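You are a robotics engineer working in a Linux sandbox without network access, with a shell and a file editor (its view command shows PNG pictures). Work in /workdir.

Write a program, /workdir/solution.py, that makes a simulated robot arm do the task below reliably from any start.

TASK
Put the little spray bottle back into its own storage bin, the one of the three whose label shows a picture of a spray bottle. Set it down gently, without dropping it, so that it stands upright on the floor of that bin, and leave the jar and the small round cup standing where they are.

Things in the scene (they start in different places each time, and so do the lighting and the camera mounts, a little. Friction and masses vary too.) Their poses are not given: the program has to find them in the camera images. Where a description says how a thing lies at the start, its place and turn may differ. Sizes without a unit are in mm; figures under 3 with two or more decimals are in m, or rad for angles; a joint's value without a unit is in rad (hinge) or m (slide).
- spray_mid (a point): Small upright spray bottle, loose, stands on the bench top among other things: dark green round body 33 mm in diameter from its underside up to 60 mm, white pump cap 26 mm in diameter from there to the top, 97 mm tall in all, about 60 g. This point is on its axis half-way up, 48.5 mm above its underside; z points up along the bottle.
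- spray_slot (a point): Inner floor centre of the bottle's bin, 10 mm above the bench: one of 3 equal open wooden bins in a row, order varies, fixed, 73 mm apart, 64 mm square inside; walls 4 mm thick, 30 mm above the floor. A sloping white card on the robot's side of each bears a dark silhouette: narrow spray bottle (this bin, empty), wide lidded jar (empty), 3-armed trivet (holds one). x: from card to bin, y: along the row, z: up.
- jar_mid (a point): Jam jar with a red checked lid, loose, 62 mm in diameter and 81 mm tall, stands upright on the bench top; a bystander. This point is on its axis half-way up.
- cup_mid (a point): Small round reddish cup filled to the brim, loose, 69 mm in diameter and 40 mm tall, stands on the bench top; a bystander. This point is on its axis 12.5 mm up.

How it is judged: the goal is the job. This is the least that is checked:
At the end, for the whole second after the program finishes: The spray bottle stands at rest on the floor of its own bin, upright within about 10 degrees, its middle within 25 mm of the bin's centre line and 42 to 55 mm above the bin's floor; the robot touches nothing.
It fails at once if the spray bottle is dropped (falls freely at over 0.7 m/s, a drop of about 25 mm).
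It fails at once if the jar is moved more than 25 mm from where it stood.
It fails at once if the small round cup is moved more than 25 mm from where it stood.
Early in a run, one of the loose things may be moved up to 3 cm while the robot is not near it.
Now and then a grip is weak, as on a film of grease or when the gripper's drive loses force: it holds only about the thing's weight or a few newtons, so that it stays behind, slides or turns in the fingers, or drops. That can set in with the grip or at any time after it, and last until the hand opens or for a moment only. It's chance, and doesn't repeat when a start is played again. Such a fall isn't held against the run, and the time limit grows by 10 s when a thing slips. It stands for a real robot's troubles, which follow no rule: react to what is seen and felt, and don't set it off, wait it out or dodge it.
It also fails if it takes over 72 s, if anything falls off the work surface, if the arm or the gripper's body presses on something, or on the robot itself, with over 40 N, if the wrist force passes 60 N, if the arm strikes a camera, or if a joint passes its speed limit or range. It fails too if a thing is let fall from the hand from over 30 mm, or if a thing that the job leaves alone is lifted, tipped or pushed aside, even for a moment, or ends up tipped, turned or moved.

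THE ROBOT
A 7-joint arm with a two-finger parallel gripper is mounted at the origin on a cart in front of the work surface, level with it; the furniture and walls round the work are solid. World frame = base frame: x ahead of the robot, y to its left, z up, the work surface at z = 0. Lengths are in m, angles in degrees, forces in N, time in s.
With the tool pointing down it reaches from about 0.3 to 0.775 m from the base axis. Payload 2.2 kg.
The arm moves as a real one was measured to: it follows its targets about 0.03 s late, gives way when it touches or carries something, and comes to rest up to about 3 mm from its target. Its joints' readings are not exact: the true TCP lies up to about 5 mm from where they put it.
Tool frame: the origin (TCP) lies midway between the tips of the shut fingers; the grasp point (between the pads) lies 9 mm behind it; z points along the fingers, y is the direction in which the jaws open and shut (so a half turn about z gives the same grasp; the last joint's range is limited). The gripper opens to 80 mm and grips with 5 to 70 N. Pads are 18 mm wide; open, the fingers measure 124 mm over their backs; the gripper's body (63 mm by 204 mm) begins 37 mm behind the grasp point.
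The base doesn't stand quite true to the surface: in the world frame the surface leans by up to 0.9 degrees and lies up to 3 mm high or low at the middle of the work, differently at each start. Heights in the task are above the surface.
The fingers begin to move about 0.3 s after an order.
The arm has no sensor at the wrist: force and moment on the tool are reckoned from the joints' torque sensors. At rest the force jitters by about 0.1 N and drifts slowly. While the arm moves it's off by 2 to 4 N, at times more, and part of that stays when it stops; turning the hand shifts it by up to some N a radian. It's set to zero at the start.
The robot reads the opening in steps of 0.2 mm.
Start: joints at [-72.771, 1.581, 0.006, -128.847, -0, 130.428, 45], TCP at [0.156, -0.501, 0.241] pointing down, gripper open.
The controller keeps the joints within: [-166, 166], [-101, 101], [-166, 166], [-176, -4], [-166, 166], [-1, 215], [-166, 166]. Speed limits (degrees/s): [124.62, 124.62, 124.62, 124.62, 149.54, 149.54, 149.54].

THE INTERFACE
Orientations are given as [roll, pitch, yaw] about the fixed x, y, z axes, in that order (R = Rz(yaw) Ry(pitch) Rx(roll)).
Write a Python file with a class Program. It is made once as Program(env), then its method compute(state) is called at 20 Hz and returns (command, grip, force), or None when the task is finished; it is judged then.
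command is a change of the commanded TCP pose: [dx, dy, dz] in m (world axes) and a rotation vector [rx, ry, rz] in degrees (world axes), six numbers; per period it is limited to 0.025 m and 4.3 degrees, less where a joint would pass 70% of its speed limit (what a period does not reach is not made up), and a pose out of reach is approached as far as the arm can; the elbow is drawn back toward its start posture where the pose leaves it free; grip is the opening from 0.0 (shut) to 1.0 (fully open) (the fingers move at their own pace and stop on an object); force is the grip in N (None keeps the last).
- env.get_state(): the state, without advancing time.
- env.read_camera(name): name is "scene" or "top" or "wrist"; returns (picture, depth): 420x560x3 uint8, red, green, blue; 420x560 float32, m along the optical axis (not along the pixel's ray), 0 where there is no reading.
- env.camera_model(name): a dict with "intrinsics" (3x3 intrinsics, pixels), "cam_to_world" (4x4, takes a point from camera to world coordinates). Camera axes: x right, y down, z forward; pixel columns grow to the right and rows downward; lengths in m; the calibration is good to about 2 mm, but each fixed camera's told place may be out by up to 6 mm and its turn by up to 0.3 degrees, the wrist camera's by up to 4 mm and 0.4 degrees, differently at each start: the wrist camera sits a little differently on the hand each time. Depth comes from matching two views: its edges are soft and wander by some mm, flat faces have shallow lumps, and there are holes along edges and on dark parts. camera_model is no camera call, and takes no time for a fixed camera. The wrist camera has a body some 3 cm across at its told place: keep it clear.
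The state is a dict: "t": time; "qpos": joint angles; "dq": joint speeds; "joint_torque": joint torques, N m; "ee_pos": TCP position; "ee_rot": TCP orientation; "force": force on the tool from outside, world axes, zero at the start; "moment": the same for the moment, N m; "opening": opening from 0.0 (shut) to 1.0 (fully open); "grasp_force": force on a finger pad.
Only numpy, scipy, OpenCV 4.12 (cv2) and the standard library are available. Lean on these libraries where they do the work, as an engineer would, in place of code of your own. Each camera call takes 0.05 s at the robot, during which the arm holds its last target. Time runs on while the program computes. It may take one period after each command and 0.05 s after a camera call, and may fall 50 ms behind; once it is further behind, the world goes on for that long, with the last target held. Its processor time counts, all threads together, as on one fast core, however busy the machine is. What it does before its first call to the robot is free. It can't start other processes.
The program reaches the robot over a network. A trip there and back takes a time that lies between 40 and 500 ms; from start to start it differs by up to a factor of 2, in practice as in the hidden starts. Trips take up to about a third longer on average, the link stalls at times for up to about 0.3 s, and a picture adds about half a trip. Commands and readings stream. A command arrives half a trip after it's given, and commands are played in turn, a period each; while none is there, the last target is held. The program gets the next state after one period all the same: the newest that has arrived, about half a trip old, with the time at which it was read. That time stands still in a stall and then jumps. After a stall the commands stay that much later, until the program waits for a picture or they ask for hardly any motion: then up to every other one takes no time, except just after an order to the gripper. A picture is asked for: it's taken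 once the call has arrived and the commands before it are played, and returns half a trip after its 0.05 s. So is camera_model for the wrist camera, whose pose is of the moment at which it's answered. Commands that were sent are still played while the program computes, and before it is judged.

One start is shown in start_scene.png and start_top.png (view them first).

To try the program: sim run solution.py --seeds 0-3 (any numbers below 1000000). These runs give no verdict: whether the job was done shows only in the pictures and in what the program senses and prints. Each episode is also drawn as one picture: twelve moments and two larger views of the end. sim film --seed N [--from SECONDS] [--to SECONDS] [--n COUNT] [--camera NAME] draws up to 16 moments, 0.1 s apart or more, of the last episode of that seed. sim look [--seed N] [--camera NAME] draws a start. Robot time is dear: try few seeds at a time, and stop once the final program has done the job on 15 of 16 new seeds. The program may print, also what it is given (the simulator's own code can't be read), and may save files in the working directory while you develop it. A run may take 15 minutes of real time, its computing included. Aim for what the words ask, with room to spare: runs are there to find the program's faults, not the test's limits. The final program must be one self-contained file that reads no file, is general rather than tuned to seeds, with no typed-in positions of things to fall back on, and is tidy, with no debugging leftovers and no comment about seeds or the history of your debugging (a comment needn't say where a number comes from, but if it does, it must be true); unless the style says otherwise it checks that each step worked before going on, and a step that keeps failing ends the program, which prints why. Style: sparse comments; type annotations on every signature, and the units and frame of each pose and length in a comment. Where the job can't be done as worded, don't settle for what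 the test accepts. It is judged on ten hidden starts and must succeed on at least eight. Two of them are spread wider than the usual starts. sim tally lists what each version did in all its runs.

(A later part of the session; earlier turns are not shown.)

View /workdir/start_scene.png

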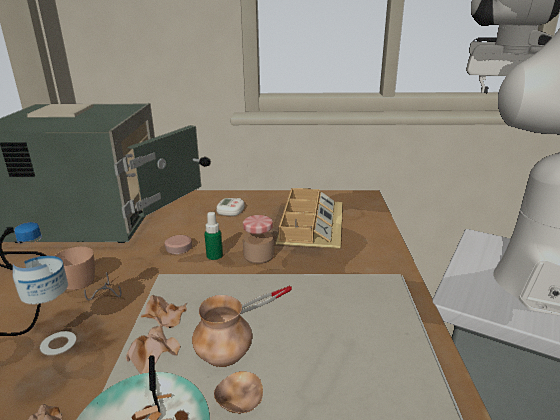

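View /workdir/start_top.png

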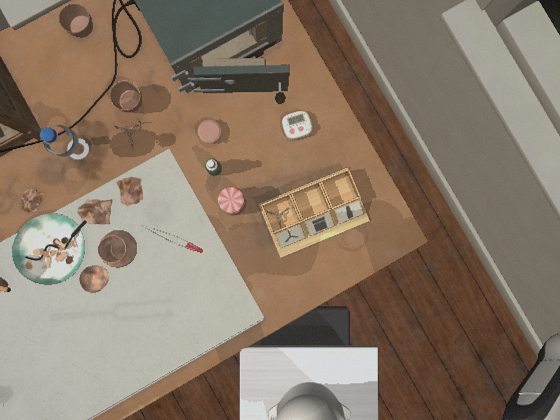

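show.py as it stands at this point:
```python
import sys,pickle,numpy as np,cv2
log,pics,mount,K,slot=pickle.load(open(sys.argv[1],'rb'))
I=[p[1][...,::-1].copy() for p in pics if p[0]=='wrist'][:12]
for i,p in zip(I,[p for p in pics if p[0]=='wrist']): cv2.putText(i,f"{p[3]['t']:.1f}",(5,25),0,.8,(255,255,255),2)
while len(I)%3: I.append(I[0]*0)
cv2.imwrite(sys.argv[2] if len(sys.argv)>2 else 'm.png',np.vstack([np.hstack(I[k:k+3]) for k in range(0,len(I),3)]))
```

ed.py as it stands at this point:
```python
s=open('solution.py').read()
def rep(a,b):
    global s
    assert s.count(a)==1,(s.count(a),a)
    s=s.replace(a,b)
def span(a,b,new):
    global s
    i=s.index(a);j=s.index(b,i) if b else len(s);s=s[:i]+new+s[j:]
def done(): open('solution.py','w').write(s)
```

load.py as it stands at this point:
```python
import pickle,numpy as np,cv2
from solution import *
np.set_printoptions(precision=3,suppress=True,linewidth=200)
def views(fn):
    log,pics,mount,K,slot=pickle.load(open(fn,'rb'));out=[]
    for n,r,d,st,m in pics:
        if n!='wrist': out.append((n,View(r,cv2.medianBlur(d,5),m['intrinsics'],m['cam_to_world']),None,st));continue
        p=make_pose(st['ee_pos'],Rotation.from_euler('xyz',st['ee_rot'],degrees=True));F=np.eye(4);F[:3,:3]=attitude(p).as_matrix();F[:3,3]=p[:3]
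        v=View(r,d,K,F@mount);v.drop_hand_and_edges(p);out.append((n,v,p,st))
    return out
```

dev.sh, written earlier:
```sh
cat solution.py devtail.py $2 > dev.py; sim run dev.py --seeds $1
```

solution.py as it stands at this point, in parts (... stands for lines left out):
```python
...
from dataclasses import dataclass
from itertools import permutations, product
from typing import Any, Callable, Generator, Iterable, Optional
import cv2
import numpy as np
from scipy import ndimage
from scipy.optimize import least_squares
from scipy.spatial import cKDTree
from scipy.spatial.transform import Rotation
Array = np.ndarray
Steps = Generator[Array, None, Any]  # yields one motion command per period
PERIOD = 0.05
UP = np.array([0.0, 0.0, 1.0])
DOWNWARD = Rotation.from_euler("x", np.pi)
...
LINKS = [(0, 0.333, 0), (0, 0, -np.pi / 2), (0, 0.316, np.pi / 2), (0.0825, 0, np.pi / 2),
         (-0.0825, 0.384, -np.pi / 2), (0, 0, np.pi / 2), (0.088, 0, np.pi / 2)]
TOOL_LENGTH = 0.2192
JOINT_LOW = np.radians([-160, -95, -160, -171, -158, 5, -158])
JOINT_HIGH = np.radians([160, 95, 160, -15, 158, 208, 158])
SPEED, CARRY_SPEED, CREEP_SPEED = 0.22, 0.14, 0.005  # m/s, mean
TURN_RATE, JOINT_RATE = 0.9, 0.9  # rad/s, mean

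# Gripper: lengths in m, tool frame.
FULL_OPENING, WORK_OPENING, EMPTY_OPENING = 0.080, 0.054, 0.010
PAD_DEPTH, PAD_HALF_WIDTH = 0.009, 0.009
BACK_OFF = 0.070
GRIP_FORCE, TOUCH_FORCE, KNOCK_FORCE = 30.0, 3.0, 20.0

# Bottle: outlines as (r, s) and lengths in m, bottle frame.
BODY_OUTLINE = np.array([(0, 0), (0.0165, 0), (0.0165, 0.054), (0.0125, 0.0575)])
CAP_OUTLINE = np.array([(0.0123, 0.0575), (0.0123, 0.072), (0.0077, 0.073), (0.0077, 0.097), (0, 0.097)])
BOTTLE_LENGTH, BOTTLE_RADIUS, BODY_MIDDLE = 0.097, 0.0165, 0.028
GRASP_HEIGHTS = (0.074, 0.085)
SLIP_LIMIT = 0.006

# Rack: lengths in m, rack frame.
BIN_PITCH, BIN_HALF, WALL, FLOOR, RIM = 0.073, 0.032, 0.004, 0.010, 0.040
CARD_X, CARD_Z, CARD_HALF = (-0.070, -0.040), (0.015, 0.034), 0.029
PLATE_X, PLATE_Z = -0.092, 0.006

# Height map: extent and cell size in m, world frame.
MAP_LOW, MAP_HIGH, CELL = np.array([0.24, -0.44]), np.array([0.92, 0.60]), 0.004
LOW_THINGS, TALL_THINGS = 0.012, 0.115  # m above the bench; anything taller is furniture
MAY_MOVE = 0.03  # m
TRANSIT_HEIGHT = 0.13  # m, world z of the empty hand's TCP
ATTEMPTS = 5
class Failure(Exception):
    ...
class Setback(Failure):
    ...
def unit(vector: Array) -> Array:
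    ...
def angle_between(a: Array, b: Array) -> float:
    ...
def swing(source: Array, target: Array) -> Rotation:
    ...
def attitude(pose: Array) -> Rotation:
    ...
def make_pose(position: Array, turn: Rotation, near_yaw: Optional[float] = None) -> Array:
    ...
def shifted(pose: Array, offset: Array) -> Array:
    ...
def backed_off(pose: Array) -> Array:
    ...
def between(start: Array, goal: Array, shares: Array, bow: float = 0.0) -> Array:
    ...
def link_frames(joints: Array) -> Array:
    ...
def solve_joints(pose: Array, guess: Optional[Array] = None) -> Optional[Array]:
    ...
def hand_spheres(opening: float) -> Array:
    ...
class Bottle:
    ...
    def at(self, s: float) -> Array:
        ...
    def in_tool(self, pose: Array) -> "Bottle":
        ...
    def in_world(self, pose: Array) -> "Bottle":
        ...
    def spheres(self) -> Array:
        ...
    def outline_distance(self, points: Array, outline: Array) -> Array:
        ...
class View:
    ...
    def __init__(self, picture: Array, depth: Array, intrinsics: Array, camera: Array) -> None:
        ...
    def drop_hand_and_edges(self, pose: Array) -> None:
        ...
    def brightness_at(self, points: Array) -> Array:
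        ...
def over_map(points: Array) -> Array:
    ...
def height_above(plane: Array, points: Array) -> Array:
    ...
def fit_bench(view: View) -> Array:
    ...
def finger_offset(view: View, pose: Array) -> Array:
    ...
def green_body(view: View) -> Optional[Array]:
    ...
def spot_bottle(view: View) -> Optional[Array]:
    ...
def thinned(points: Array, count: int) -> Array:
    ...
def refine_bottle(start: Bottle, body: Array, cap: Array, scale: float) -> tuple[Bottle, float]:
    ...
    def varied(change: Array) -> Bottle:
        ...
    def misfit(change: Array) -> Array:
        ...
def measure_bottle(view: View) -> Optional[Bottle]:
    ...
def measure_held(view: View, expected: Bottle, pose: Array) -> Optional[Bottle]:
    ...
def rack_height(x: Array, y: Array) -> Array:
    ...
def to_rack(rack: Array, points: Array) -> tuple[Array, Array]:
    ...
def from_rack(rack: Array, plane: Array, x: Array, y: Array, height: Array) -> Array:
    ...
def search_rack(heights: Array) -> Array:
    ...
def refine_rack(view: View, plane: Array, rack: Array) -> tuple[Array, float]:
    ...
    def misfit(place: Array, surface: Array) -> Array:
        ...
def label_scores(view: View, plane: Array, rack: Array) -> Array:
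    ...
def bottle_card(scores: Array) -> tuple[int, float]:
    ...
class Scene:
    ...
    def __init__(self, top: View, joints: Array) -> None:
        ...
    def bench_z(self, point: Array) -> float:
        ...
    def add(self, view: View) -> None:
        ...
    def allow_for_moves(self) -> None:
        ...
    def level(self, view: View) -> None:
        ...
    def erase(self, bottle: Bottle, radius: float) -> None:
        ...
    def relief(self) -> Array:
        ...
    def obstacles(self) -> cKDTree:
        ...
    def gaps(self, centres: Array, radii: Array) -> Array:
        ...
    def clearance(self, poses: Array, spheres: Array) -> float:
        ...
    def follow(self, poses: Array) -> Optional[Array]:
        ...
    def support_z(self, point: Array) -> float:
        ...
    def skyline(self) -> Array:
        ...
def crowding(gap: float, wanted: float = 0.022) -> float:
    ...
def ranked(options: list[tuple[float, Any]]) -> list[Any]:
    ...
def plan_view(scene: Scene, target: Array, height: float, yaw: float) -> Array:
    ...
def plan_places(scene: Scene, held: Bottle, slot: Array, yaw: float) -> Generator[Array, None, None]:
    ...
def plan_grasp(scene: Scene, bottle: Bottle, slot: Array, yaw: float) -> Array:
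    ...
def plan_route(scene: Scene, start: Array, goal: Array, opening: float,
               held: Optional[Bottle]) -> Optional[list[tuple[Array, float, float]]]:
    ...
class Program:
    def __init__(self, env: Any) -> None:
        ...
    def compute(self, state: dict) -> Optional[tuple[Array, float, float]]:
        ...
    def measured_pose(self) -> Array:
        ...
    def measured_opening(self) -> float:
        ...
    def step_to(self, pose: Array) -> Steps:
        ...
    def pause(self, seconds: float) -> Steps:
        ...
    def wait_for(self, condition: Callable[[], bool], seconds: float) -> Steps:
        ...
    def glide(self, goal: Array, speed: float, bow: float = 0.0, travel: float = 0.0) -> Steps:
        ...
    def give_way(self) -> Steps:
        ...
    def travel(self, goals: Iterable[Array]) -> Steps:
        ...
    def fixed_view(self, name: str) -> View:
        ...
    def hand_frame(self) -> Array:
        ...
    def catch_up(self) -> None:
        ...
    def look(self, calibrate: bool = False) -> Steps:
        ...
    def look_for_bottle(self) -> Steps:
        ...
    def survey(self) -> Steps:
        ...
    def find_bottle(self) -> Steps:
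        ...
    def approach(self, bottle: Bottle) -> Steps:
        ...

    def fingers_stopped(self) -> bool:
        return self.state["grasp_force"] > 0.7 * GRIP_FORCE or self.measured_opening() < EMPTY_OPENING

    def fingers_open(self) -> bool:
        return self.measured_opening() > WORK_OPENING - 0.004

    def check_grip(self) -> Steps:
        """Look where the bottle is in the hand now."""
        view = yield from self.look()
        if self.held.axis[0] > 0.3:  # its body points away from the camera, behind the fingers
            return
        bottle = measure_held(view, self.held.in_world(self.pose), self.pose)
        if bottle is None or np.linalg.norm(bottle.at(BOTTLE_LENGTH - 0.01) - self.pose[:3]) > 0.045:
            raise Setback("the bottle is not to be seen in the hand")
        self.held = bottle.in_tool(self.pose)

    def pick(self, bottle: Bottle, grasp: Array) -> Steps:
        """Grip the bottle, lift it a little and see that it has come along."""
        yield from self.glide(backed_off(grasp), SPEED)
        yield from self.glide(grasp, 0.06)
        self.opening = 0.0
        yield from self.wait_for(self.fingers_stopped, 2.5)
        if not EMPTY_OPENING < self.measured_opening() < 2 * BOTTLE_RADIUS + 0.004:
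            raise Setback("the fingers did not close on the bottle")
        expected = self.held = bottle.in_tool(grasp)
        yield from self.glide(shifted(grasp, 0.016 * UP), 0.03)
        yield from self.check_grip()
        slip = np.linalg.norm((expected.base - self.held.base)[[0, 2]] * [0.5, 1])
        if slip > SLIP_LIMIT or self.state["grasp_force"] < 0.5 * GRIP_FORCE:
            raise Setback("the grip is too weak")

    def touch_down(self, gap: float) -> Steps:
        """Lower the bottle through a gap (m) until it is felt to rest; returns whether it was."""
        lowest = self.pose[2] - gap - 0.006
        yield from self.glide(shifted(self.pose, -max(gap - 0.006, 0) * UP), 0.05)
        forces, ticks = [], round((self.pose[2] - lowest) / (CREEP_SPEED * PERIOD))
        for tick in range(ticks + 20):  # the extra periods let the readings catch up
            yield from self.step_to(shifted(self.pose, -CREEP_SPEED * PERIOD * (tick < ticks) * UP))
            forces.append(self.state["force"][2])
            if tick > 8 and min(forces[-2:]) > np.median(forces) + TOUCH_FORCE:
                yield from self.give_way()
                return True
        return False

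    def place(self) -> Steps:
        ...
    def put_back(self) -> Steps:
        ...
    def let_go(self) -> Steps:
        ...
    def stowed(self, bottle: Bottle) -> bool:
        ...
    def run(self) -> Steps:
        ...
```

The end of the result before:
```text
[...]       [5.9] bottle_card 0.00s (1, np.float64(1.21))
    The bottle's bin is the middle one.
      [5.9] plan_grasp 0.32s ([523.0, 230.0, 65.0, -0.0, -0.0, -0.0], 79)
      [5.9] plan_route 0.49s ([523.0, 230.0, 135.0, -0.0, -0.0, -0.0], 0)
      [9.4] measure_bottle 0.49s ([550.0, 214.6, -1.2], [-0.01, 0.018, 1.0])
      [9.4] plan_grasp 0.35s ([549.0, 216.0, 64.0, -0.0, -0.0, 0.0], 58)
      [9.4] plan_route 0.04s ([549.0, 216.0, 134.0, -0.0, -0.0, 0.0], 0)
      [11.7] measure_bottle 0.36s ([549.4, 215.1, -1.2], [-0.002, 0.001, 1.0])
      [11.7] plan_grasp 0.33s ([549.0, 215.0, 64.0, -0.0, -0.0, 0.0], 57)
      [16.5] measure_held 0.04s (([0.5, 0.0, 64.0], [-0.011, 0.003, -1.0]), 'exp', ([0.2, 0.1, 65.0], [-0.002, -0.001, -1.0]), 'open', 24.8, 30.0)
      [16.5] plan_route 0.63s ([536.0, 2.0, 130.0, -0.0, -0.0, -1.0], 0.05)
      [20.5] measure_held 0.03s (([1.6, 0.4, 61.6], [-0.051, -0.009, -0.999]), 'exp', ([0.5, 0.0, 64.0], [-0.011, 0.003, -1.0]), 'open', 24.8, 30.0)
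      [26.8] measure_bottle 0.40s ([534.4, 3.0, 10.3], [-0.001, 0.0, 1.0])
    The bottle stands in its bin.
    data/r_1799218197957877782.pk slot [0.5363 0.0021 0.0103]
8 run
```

```bash
cd /workdir; cat > td.py <<'E'
import sys,pickle,numpy as np
for f in sys.argv[1:]:
    log,pics,m,K,slot=pickle.load(open(f,'rb'))
    i=max(k for k,l in enumerate(log) if l[0]['grasp_force']>20)
    z=[l[0]['ee_pos'][2] for l in log[i-30:i]];F=[l[0]['force'][2] for l in log[i-60:i]]
    Z=np.array([l[0]['ee_pos'][2] for l in log[i-80:i]]);k=np.argmax(Z<min(z)+.0004)
    print(f,'contact len',round((min(z)-slot[2])*1e3,1),'speed mm/s',round((Z[k-3]-Z[k])/.15*1e3,1),'peakF',round(max(F)-np.median(F[:20]),1))
E
python3 td.py $(grep -o 'data/r_[0-9]*.pk' o.txt); python3 show.py data/r_1799218153916389509.pk
```

View /workdir/m.png

```text
data/r_1799218151535620126.pk contact len 65.3 speed mm/s 5.5 peakF 10.0
data/r_1799218154905188716.pk contact len 64.5 speed mm/s 4.8 peakF 9.2
data/r_1799218153916389509.pk contact len 65.0 speed mm/s 27.4 peakF 8.6
data/r_1799218151565349386.pk contact len 65.8 speed mm/s 4.7 peakF 8.3
data/r_1799218191292292288.pk contact len 65.0 speed mm/s 4.7 peakF 10.5
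data/r_1799218185739695361.pk contact len 65.8 speed mm/s 5.3 peakF 7.9
data/r_1799218195442611161.pk contact len 64.2 speed mm/s 5.0 peakF 12.4
data/r_1799218197957877782.pk contact len 65.5 speed mm/s 4.5 peakF 9.2
```

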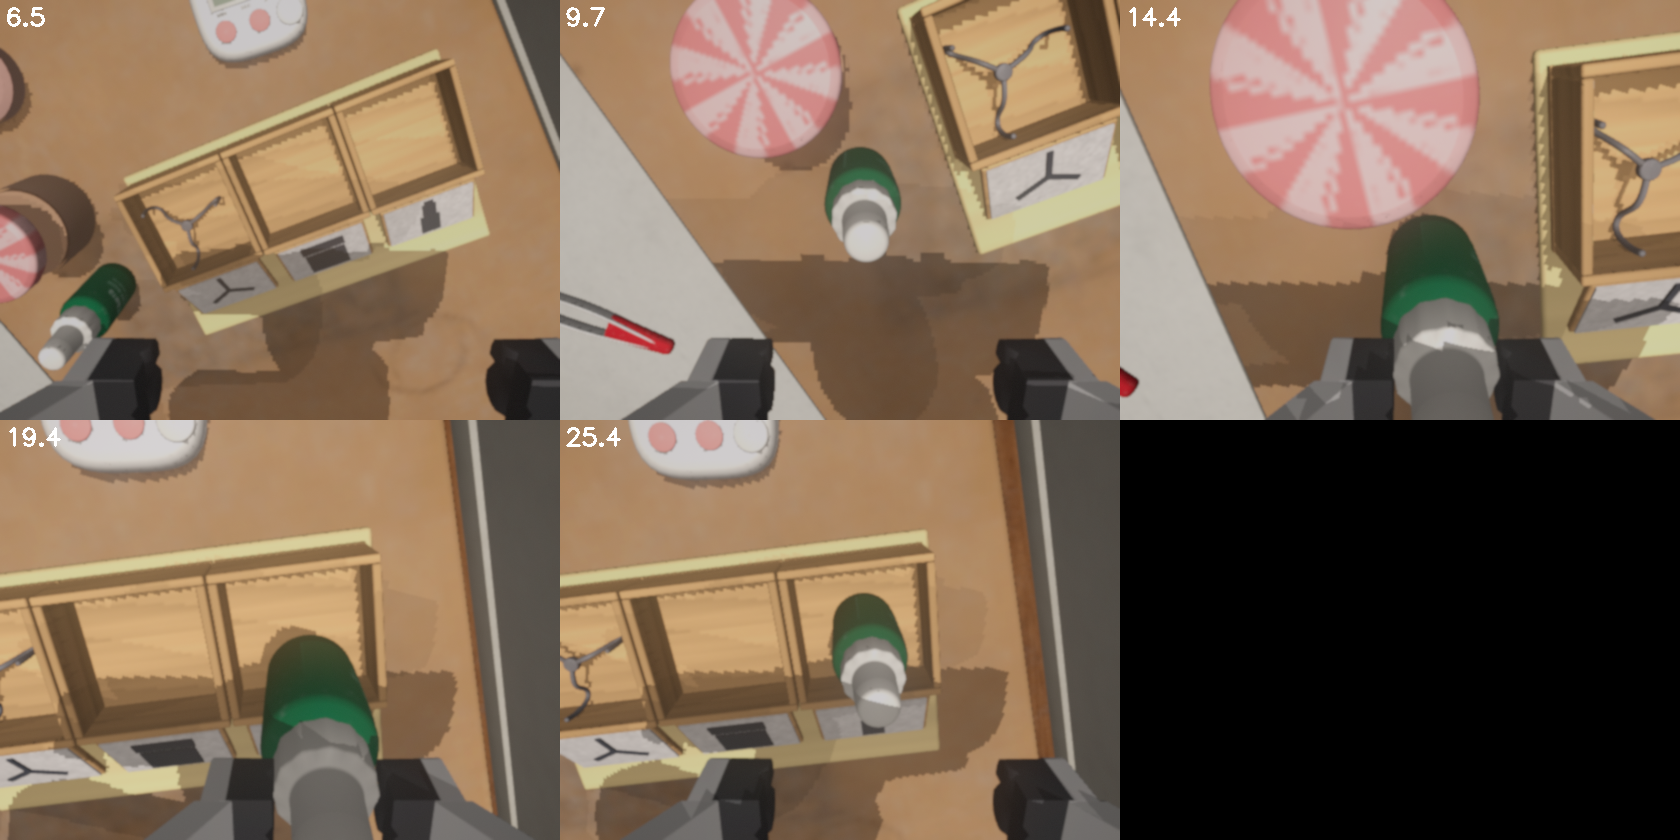

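```bash
cd /workdir; python3 - <<'E'
from ed import *
rep("SLIP_LIMIT = 0.006\n","SLIDE_NOISE, PIVOT_NOISE = 0.003, 0.10  # m, rad: smaller changes in the hand are not trusted\n")
span("    def check_grip","    def pick(",'''    def check_grip(self) -> Steps:
        """Look where the bottle is in the hand now; returns whether it has slid or turned."""
        view = yield from self.look()
        if self.held.axis[0] > 0.3:  # its body points away from the camera, behind the fingers
            return False
        bottle = measure_held(view, self.held.in_world(self.pose), self.pose)
        if bottle is None or np.linalg.norm(bottle.at(BOTTLE_LENGTH - 0.01) - self.pose[:3]) > 0.045:
            raise Setback("the bottle is not to be seen in the hand")
        held = bottle.in_tool(self.pose)
        slide = (self.held.base - held.base) @ held.axis
        slipped = slide > SLIDE_NOISE or angle_between(held.axis, self.held.axis) > PIVOT_NOISE
        if slipped:
            self.held = held
        return slipped

''')
span("        expected = self.held = bottle","    def touch_down",'''        self.held = bottle.in_tool(grasp)
        yield from self.glide(shifted(grasp, 0.016 * UP), 0.03)
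        yield from self.check_grip()
        lag = (bottle.in_tool(grasp).at(BODY_MIDDLE) - self.held.at(BODY_MIDDLE)) @ attitude(grasp).inv().apply(UP)
        if lag > 2 * SLIDE_NOISE or self.state["grasp_force"] < 0.5 * GRIP_FORCE:
            raise Setback("the grip is too weak")

''')
rep('''        """Look where the bottle is in the hand now; returns whether it has slid or turned."""''','''        """Look whether the bottle has slid or turned in the hand, and if so where it is now."""''')
rep('''behind the fingers
            return False''','''behind the fingers
            return''')
rep('''        slipped = slide > SLIDE_NOISE or angle_between(held.axis, self.held.axis) > PIVOT_NOISE
        if slipped:
            self.held = held
        return slipped
''','''        if slide > SLIDE_NOISE or angle_between(held.axis, self.held.axis) > PIVOT_NOISE:
            self.held = held
''')
rep('''        lag = (bottle.in_tool(grasp).at(BODY_MIDDLE) - self.held.at(BODY_MIDDLE)) @ attitude(grasp).inv().apply(UP)
        if lag > 2 * SLIDE_NOISE or''','''        lifted = self.held.in_world(self.pose).base[2] - bottle.base[2]
        if lifted < TEST_LIFT - 2 * SLIDE_NOISE or''')
rep("shifted(grasp, 0.016 * UP)","shifted(grasp, TEST_LIFT * UP)")
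rep("BACK_OFF = 0.070\n","BACK_OFF, TEST_LIFT = 0.070, 0.016\n")
done()
E
cat > glare.py <<'E'
from load import *
import glob
for f in sorted(glob.glob('data/r_*')):
  o=[]
  for n,v,p,st in views(f):
    m=green_body(v)
    r,g,b=np.moveaxis(v.colour,-1,0);e=(g-np.maximum(r,b))/(g+8)
    rest=v.valid&over_map(v.points)&(v.points[...,2]>-.02)
    if m is not None: rest&=np.linalg.norm(v.points-np.median(v.points[m],0),axis=-1)>.07
    o.append(f"{n[0]}:{'-' if m is None else round(float(np.percentile(e[m],85)),2)}/{np.sort(e[rest])[-8]:.2f}")
  print(*o)
E
python3 glare.py
cat > drop2.py <<'E'

_P2 = Program
class Program(_P2):
    k=None; n=0
    def compute(s, st):
        r = super().compute(st)
        if r is None: return r
        if s.k is None and s.held and np.linalg.norm(r[0][:2])>0.001 and np.linalg.norm(s.pose[:2]-s.slot[:2])<DIST:
            s.k=0; print('INJECT', st['t'], s.pose.round(3))
        if s.k is not None and s.k<5:
            s.k+=1; return r[0],0.45,r[2]
        return r
DIST=0.115
E
sh dev.sh 9-11 drop2.py > o.txt; cut -c1-190 o.txt | grep -v -e refine_rack -e finger_off -e bottle_card
```

```text
t:0.35/0.12 w:-/0.03 w:0.37/0.10 w:0.33/0.11 w:0.35/0.12 s:0.42/0.16 w:0.34/0.12 t:0.33/0.12 w:0.34/0.11
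t:0.32/0.12 w:-/0.08 w:0.37/0.11 w:0.33/0.11 w:0.33/0.01 w:0.36/0.09
t:0.35/0.10 w:0.34/0.03 w:0.36/0.01 w:0.35/-0.00 w:0.32/-0.00 w:0.32/0.02 w:0.35/0.03
t:0.34/0.11 w:-/0.02 w:0.36/0.01 w:0.34/0.01 w:0.32/0.01 w:0.32/0.01 w:0.35/0.01
t:0.25/0.09 w:-/0.01 w:0.42/0.01 w:0.41/0.02 w:0.37/0.01 w:0.37/0.01 w:0.41/0.01
t:0.35/0.12 w:0.39/0.02 w:0.39/0.01 w:0.4/0.03 w:0.34/0.03 w:0.33/0.04 w:0.39/0.05
t:0.34/0.11 w:-/0.02 w:0.36/0.01 w:0.34/0.05 w:0.34/0.01 w:0.36/0.01 w:0.35/0.05 w:0.34/0.05 w:0.34/0.01 w:0.35/0.01
t:0.35/0.10 w:0.34/0.03 w:0.36/0.02 w:0.35/-0.00 w:0.34/-0.00 w:0.36/0.03 w:0.4/0.00 w:-/-0.01 w:-/0.07 w:0.38/0.02
t:0.3/0.12 w:0.4/-0.00 w:0.36/-0.00 w:0.37/0.01 w:0.34/-0.00 w:0.35/-0.00 w:0.35/-0.00
t:0.25/0.11 w:0.36/0.01 w:0.39/-0.01 w:0.39/0.00 w:0.38/-0.02 w:0.38/0.01 w:0.38/0.01
t:0.32/0.12 w:0.37/0.05 w:0.33/0.02 w:0.34/0.02 w:0.35/0.01 w:0.34/0.01
t:0.32/0.14 w:0.36/0.01 w:0.4/0.02 w:0.39/0.02 w:0.38/0.03 w:0.38/-0.00 w:0.39/0.01
t:0.3/0.10 w:0.36/0.01 w:0.37/0.01 w:0.35/0.01 w:0.36/0.00 w:0.37/0.00
t:0.28/0.10 w:0.37/0.01 w:0.38/-0.00 w:0.38/0.00 w:0.37/-0.01 w:0.37/0.01 w:0.38/0.01
t:0.28/0.11 w:-/0.00 w:0.33/-0.01 w:0.33/-0.00 w:0.33/-0.00 w:0.33/-0.01 w:0.32/-0.01
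t:0.34/0.11 w:0.37/-0.01 w:0.32/-0.02 w:0.31/-0.02 w:0.31/-0.02 w:0.3/-0.00 w:0.31/-0.01
seed 9: ran (59.09 s, 4.95 s of it while the program computed)
  peaks (forces smoothed over 0.04 s; joint_speed as a share of its limit): {'wrist_N': 6.48, 'joint_speed': 0.54}
  printed:
      [1.0] plan_grasp 0.37s ([462.0, 132.0, 69.0, 0.0, -0.0, 0.0], 28)
      [1.0] plan_route 0.13s ([559.0, -5.0, 210.0, 0.0, -0.0, 0.0], 0)
    The bottle's bin is the right one.
      [6.1] plan_grasp 0.37s ([462.0, 132.0, 69.0, -0.0, -0.0, 0.0], 29)
      [6.1] plan_route 0.59s ([462.0, 132.0, 139.0, -0.0, -0.0, 0.0], 0)
      [9.4] measure_bottle 0.40s ([473.5, 133.6, -0.5], [0.013, -0.011, 1.0])
      [9.4] plan_grasp 0.40s ([474.0, 133.0, 65.0, 15.0, -0.0, 0.0], 24)
      [14.3] measure_held 0.04s (([1.3, -1.1, 60.6], [-0.038, 0.041, -0.998]), 'exp', ([-0.7, -1.0, 65.0], [0.01, 0.014, -1.0]), 'open', 24.8, 30.0)
      [14.3] plan_route 0.77s ([586.0, -73.0, 132.0, 15.0, -1.0, 1.0], -0.1)
    INJECT 17.0583 [ 0.476 -0.047  0.132  0.26  -0.009  0.007]
      [19.1] measure_held 0.06s (([-135.5, -64.6, 117.0], [0.364, 0.899, -0.243]), 'exp', ([-0.7, -1.0, 65.0], [0.01, 0.014, -1.0]), 'open', 0.5, 0.0)
    Try 1: the bottle is not to be seen in the hand.
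      [26.8] measure_bottle 0.34s ([438.4, -62.5, 16.8], [0.841, 0.534, 0.082])
    Try 2: there is no free way to grip the bottle where it is.
      [29.1] measure_bottle 0.47s ([460.3, -48.3, 17.4], [-0.822, -0.569, 0.027])
      [29.1] plan_grasp 0.21s ([405.0, -87.0, 13.0, 35.0, 0.0, 43.0], 85)
      [29.1] plan_route 0.40s ([365.0, -114.0, 130.0, 35.0, 0.0, 43.0], 0)
      [35.4] measure_bottle 0.31s ([460.1, -45.4, 17.7], [-0.827, -0.562, 0.013])
      [35.4] plan_grasp 0.16s ([403.0, -84.0, 11.0, 34.0, 0.0, 29.0], 84)
      [40.1] measure_held 0.04s (([63.6, 0.0, 28.8], [-0.869, 0.0, -0.496]), 'exp', ([64.1, 0.0, 28.0], [-0.866, 0.0, -0.5]), 'open', 24.8, 30.0)
      [40.1] plan_route 0.40s ([581.0, -66.0, 136.0, -56.0, -0.0, -60.0], -0.1)
      [50.0] measure_held 0.05s (([63.6, 0.3, 28.8], [-0.866, -0.005, -0.5]), 'exp', ([64.1, -0.0, 28.0], [-0.866, 0.0, -0.5]), 'open', 24.8, 30.0)
      [57.3] measure_bottle 0.31s ([584.5, -71.6, 8.2], [0.02, 0.005, 1.0])
    The bottle stands in its bin.
    data/r_1799218353779445546.pk slot [ 0.5855 -0.0725  0.0106]
seed 10: stopped at 72.00 s: out of time (72.0 s, 4.6 s of it while the program computed)
  peaks (forces smoothed over 0.04 s; joint_speed as a share of its limit): {'wrist_N': 27.55, 'joint_speed': 0.67}
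  printed:
      [0.8] plan_grasp 0.28s ([458.0, 159.0, 66.0, 0.0, -0.0, 0.0], 57)
      [0.8] plan_route 0.11s ([508.0, -59.0, 210.0, 0.0, -0.0, 0.0], 0)
    The bottle's bin is the middle one.
      [4.9] plan_grasp 0.27s ([458.0, 159.0, 66.0, -0.0, -0.0, -0.0], 59)
      [4.9] plan_route 0.34s ([458.0, 159.0, 136.0, -0.0, -0.0, -0.0], 0)
      [7.8] measure_bottle 0.46s ([465.8, 134.1, -1.8], [0.016, -0.013, 1.0])
      [7.8] plan_grasp 0.31s ([467.0, 133.0, 63.0, -0.0, -0.0, -0.0], 45)
      [7.8] plan_route 0.04s ([467.0, 133.0, 133.0, -0.0, -0.0, -0.0], 0)
      [9.9] measure_bottle 0.35s ([465.7, 134.0, -2.0], [0.016, -0.016, 1.0])
      [9.9] plan_grasp 0.29s ([467.0, 133.0, 63.0, -0.0, -0.0, -0.0], 45)
      [14.1] measure_held 0.05s (([-0.4, -0.3, 63.3], [0.002, 0.004, -1.0]), 'exp', ([-1.2, -1.2, 65.0], [0.016, 0.016, -1.0]), 'open', 24.8, 30.0)
      [14.1] plan_route 0.45s ([515.0, -59.0, 127.0, -0.0, -1.0, 1.0], 0.1)
    INJECT 16.5583 [ 0.582  0.024  0.127 -0.002 -0.01   0.011]
      [18.4] measure_held 0.06s (([98.3, 35.9, 117.2], [-0.993, -0.116, -0.033]), 'exp', ([-1.2, -1.2, 65.0], [0.016, 0.016, -1.0]), 'open', 0.5, 0.0)
    Try 1: the bottle is not to be seen in the hand.
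      [25.9] measure_bottle 0.33s ([544.6, -91.2, 7.2], [0.989, -0.044, 0.142])
      [25.9] plan_grasp 0.17s ([614.0, -94.0, 9.0, 177.0, -0.0, 22.0], 31)
      [25.9] plan_route 0.36s ([640.0, -95.0, 130.0, 177.0, -0.0, 22.0], 0)
      [32.7] measure_bottle 0.47s ([567.6, -92.8, 13.8], [0.994, -0.105, -0.013])
      [32.7] plan_grasp 0.19s ([637.0, -100.0, 5.0, 174.0, 0.0, 31.0], 26)
      [32.7] plan_route 0.06s ([672.0, -104.0, 130.0, 174.0, 0.0, 31.0], 0)
      [38.0] measure_bottle 0.28s ([566.6, -92.5, 14.4], [0.995, -0.099, -0.01])
      [38.0] plan_grasp 0.18s ([636.0, -99.0, 6.0, 174.0, 0.0, 31.0], 26)
      [42.3] measure_held 0.04s (([64.4, 0.2, 28.0], [-0.862, -0.005, -0.507]), 'exp', ([64.1, -0.0, 28.0], [-0.866, 0.0, -0.5]), 'open', 24.8, 30.0)
      [42.3] plan_route 0.49s ([522.0, -62.0, 131.0, 159.0, -0.0, -60.0], 0)
      [58.9] measure_held 0.04s (([64.2, 0.3, 27.5], [-0.863, -0.008, -0.506]), 'exp', ([64.1, -0.0, 28.0], [-0.866, 0.0, -0.5]), 'open', 24.8, 30.0)
      [66.0] measure_held 0.04s (([65.2, 0.1, 28.0], [-0.865, -0.0, -0.502]), 'exp', ([64.1, -0.0, 28.0], [-0.866, 0.0, -0.5]), 'open', 24.8, 30.0)
    data/r_1799218371512879746.pk slot [ 0.515  -0.0591  0.006 ]
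      [71.5] measure_bottle 0.55s ([543.4, 85.4, 16.5], [0.972, 0.234, -0.006])
    Try 3: there is no free way to grip the bottle where it is.
seed 11: ran (64.76 s, 7.26 s of it while the program computed)
  peaks (forces smoothed over 0.04 s; joint_speed as a share of its limit): {'wrist_N': 7.46, 'joint_speed': 0.44}
  printed:
      [1.1] plan_grasp 0.41s ([539.0, 107.0, 61.0, 0.0, -0.0, 0.0], 33)
      [1.1] plan_route 0.16s ([439.0, 5.0, 210.0, 0.0, -0.0, 0.0], 0)
    The bottle's bin is the left one.
      [6.1] plan_grasp 0.39s ([539.0, 107.0, 61.0, -0.0, -0.0, 0.0], 33)
      [6.1] plan_route 0.53s ([539.0, 107.0, 131.0, -0.0, -0.0, 0.0], 0)
      [9.4] measure_bottle 0.45s ([535.2, 128.1, -5.1], [0.006, 0.02, 1.0])
      [9.4] plan_grasp 0.39s ([536.0, 130.0, 60.0, -0.0, -0.0, -0.0], 26)
      [9.4] plan_route 0.10s ([536.0, 130.0, 130.0, -0.0, -0.0, -0.0], 0)
      [11.7] measure_bottle 0.35s ([535.4, 128.9, -5.1], [0.006, 0.002, 1.0])
      [11.7] plan_grasp 0.41s ([536.0, 129.0, 60.0, -0.0, -0.0, 0.0], 26)
      [16.5] measure_held 0.03s (([-0.5, 0.6, 83.8], [-0.01, 0.001, -1.0]), 'exp', ([-0.4, 0.2, 65.0], [0.006, -0.002, -1.0]), 'open', 25.3, 1.9)
    Try 1: the grip is too weak.
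      [19.7] measure_bottle 0.33s ([535.2, 127.8, -4.9], [0.01, 0.011, 1.0])
      [19.7] plan_grasp 0.39s ([536.0, 129.0, 60.0, -0.0, -0.0, 0.0], 26)
      [19.7] plan_route 0.09s ([536.0, 129.0, 130.0, -0.0, -0.0, 0.0], 0)
      [21.9] measure_bottle 0.58s ([535.5, 128.6, -5.0], [0.004, 0.002, 1.0])
      [21.9] plan_grasp 0.50s ([536.0, 129.0, 60.0, -0.0, -0.0, 0.0], 26)
      [26.9] measure_held 0.04s (([0.5, 0.2, 64.3], [-0.005, 0.005, -1.0]), 'exp', ([-0.3, 0.2, 65.0], [0.004, -0.002, -1.0]), 'open', 24.8, 30.0)
      [26.9] plan_route 0.54s ([442.0, 79.0, 126.0, -0.0, 0.0, 0.0], 0)
    INJECT 28.1833 [ 0.534  0.128  0.126 -0.002  0.001  0.001]
    Try 2: the bottle slid out of the fingers.
      [33.0] measure_bottle 0.31s None
      [33.0] plan_route 0.11s ([456.0, 79.0, 220.0, -0.0, -0.0, 0.0], 0)
      [35.5] measure_bottle 0.26s None
      [35.5] plan_route 0.39s ([496.0, 154.0, 220.0, -0.0, -0.0, -0.0], 0)
      [39.3] measure_bottle 0.34s ([495.7, 137.0, 11.8], [-0.694, 0.72, -0.01])
      [39.3] plan_grasp 0.14s ([441.0, 194.0, 6.0, 134.0, -0.0, -46.0], 21)
      [39.3] plan_route 0.26s ([407.0, 230.0, 130.0, 134.0, -0.0, -46.0], 0)
      [44.6] measure_bottle 0.29s ([499.7, 139.1, 13.5], [-0.695, 0.719, -0.008])
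      [44.6] plan_grasp 0.13s ([444.0, 197.0, 6.0, 134.0, 0.0, -30.0], 19)
      [49.4] plan_route 0.61s ([437.0, 83.0, 141.0, 134.0, 0.0, 60.0], 0.05)
      [62.6] measure_bottle 0.62s ([440.2, 78.3, 5.4], [0.006, 0.009, 1.0])
    The bottle stands in its bin.
    data/r_1799218370070931405.pk slot [0.4416 0.0786 0.0048]
seed 9 drawn, picture: /workdir/pics/film_22_9.png
seed 10 drawn, picture: /workdir/pics/film_22_10.png
seed 11 drawn, picture: /workdir/pics/film_22_11.png
3 run
```

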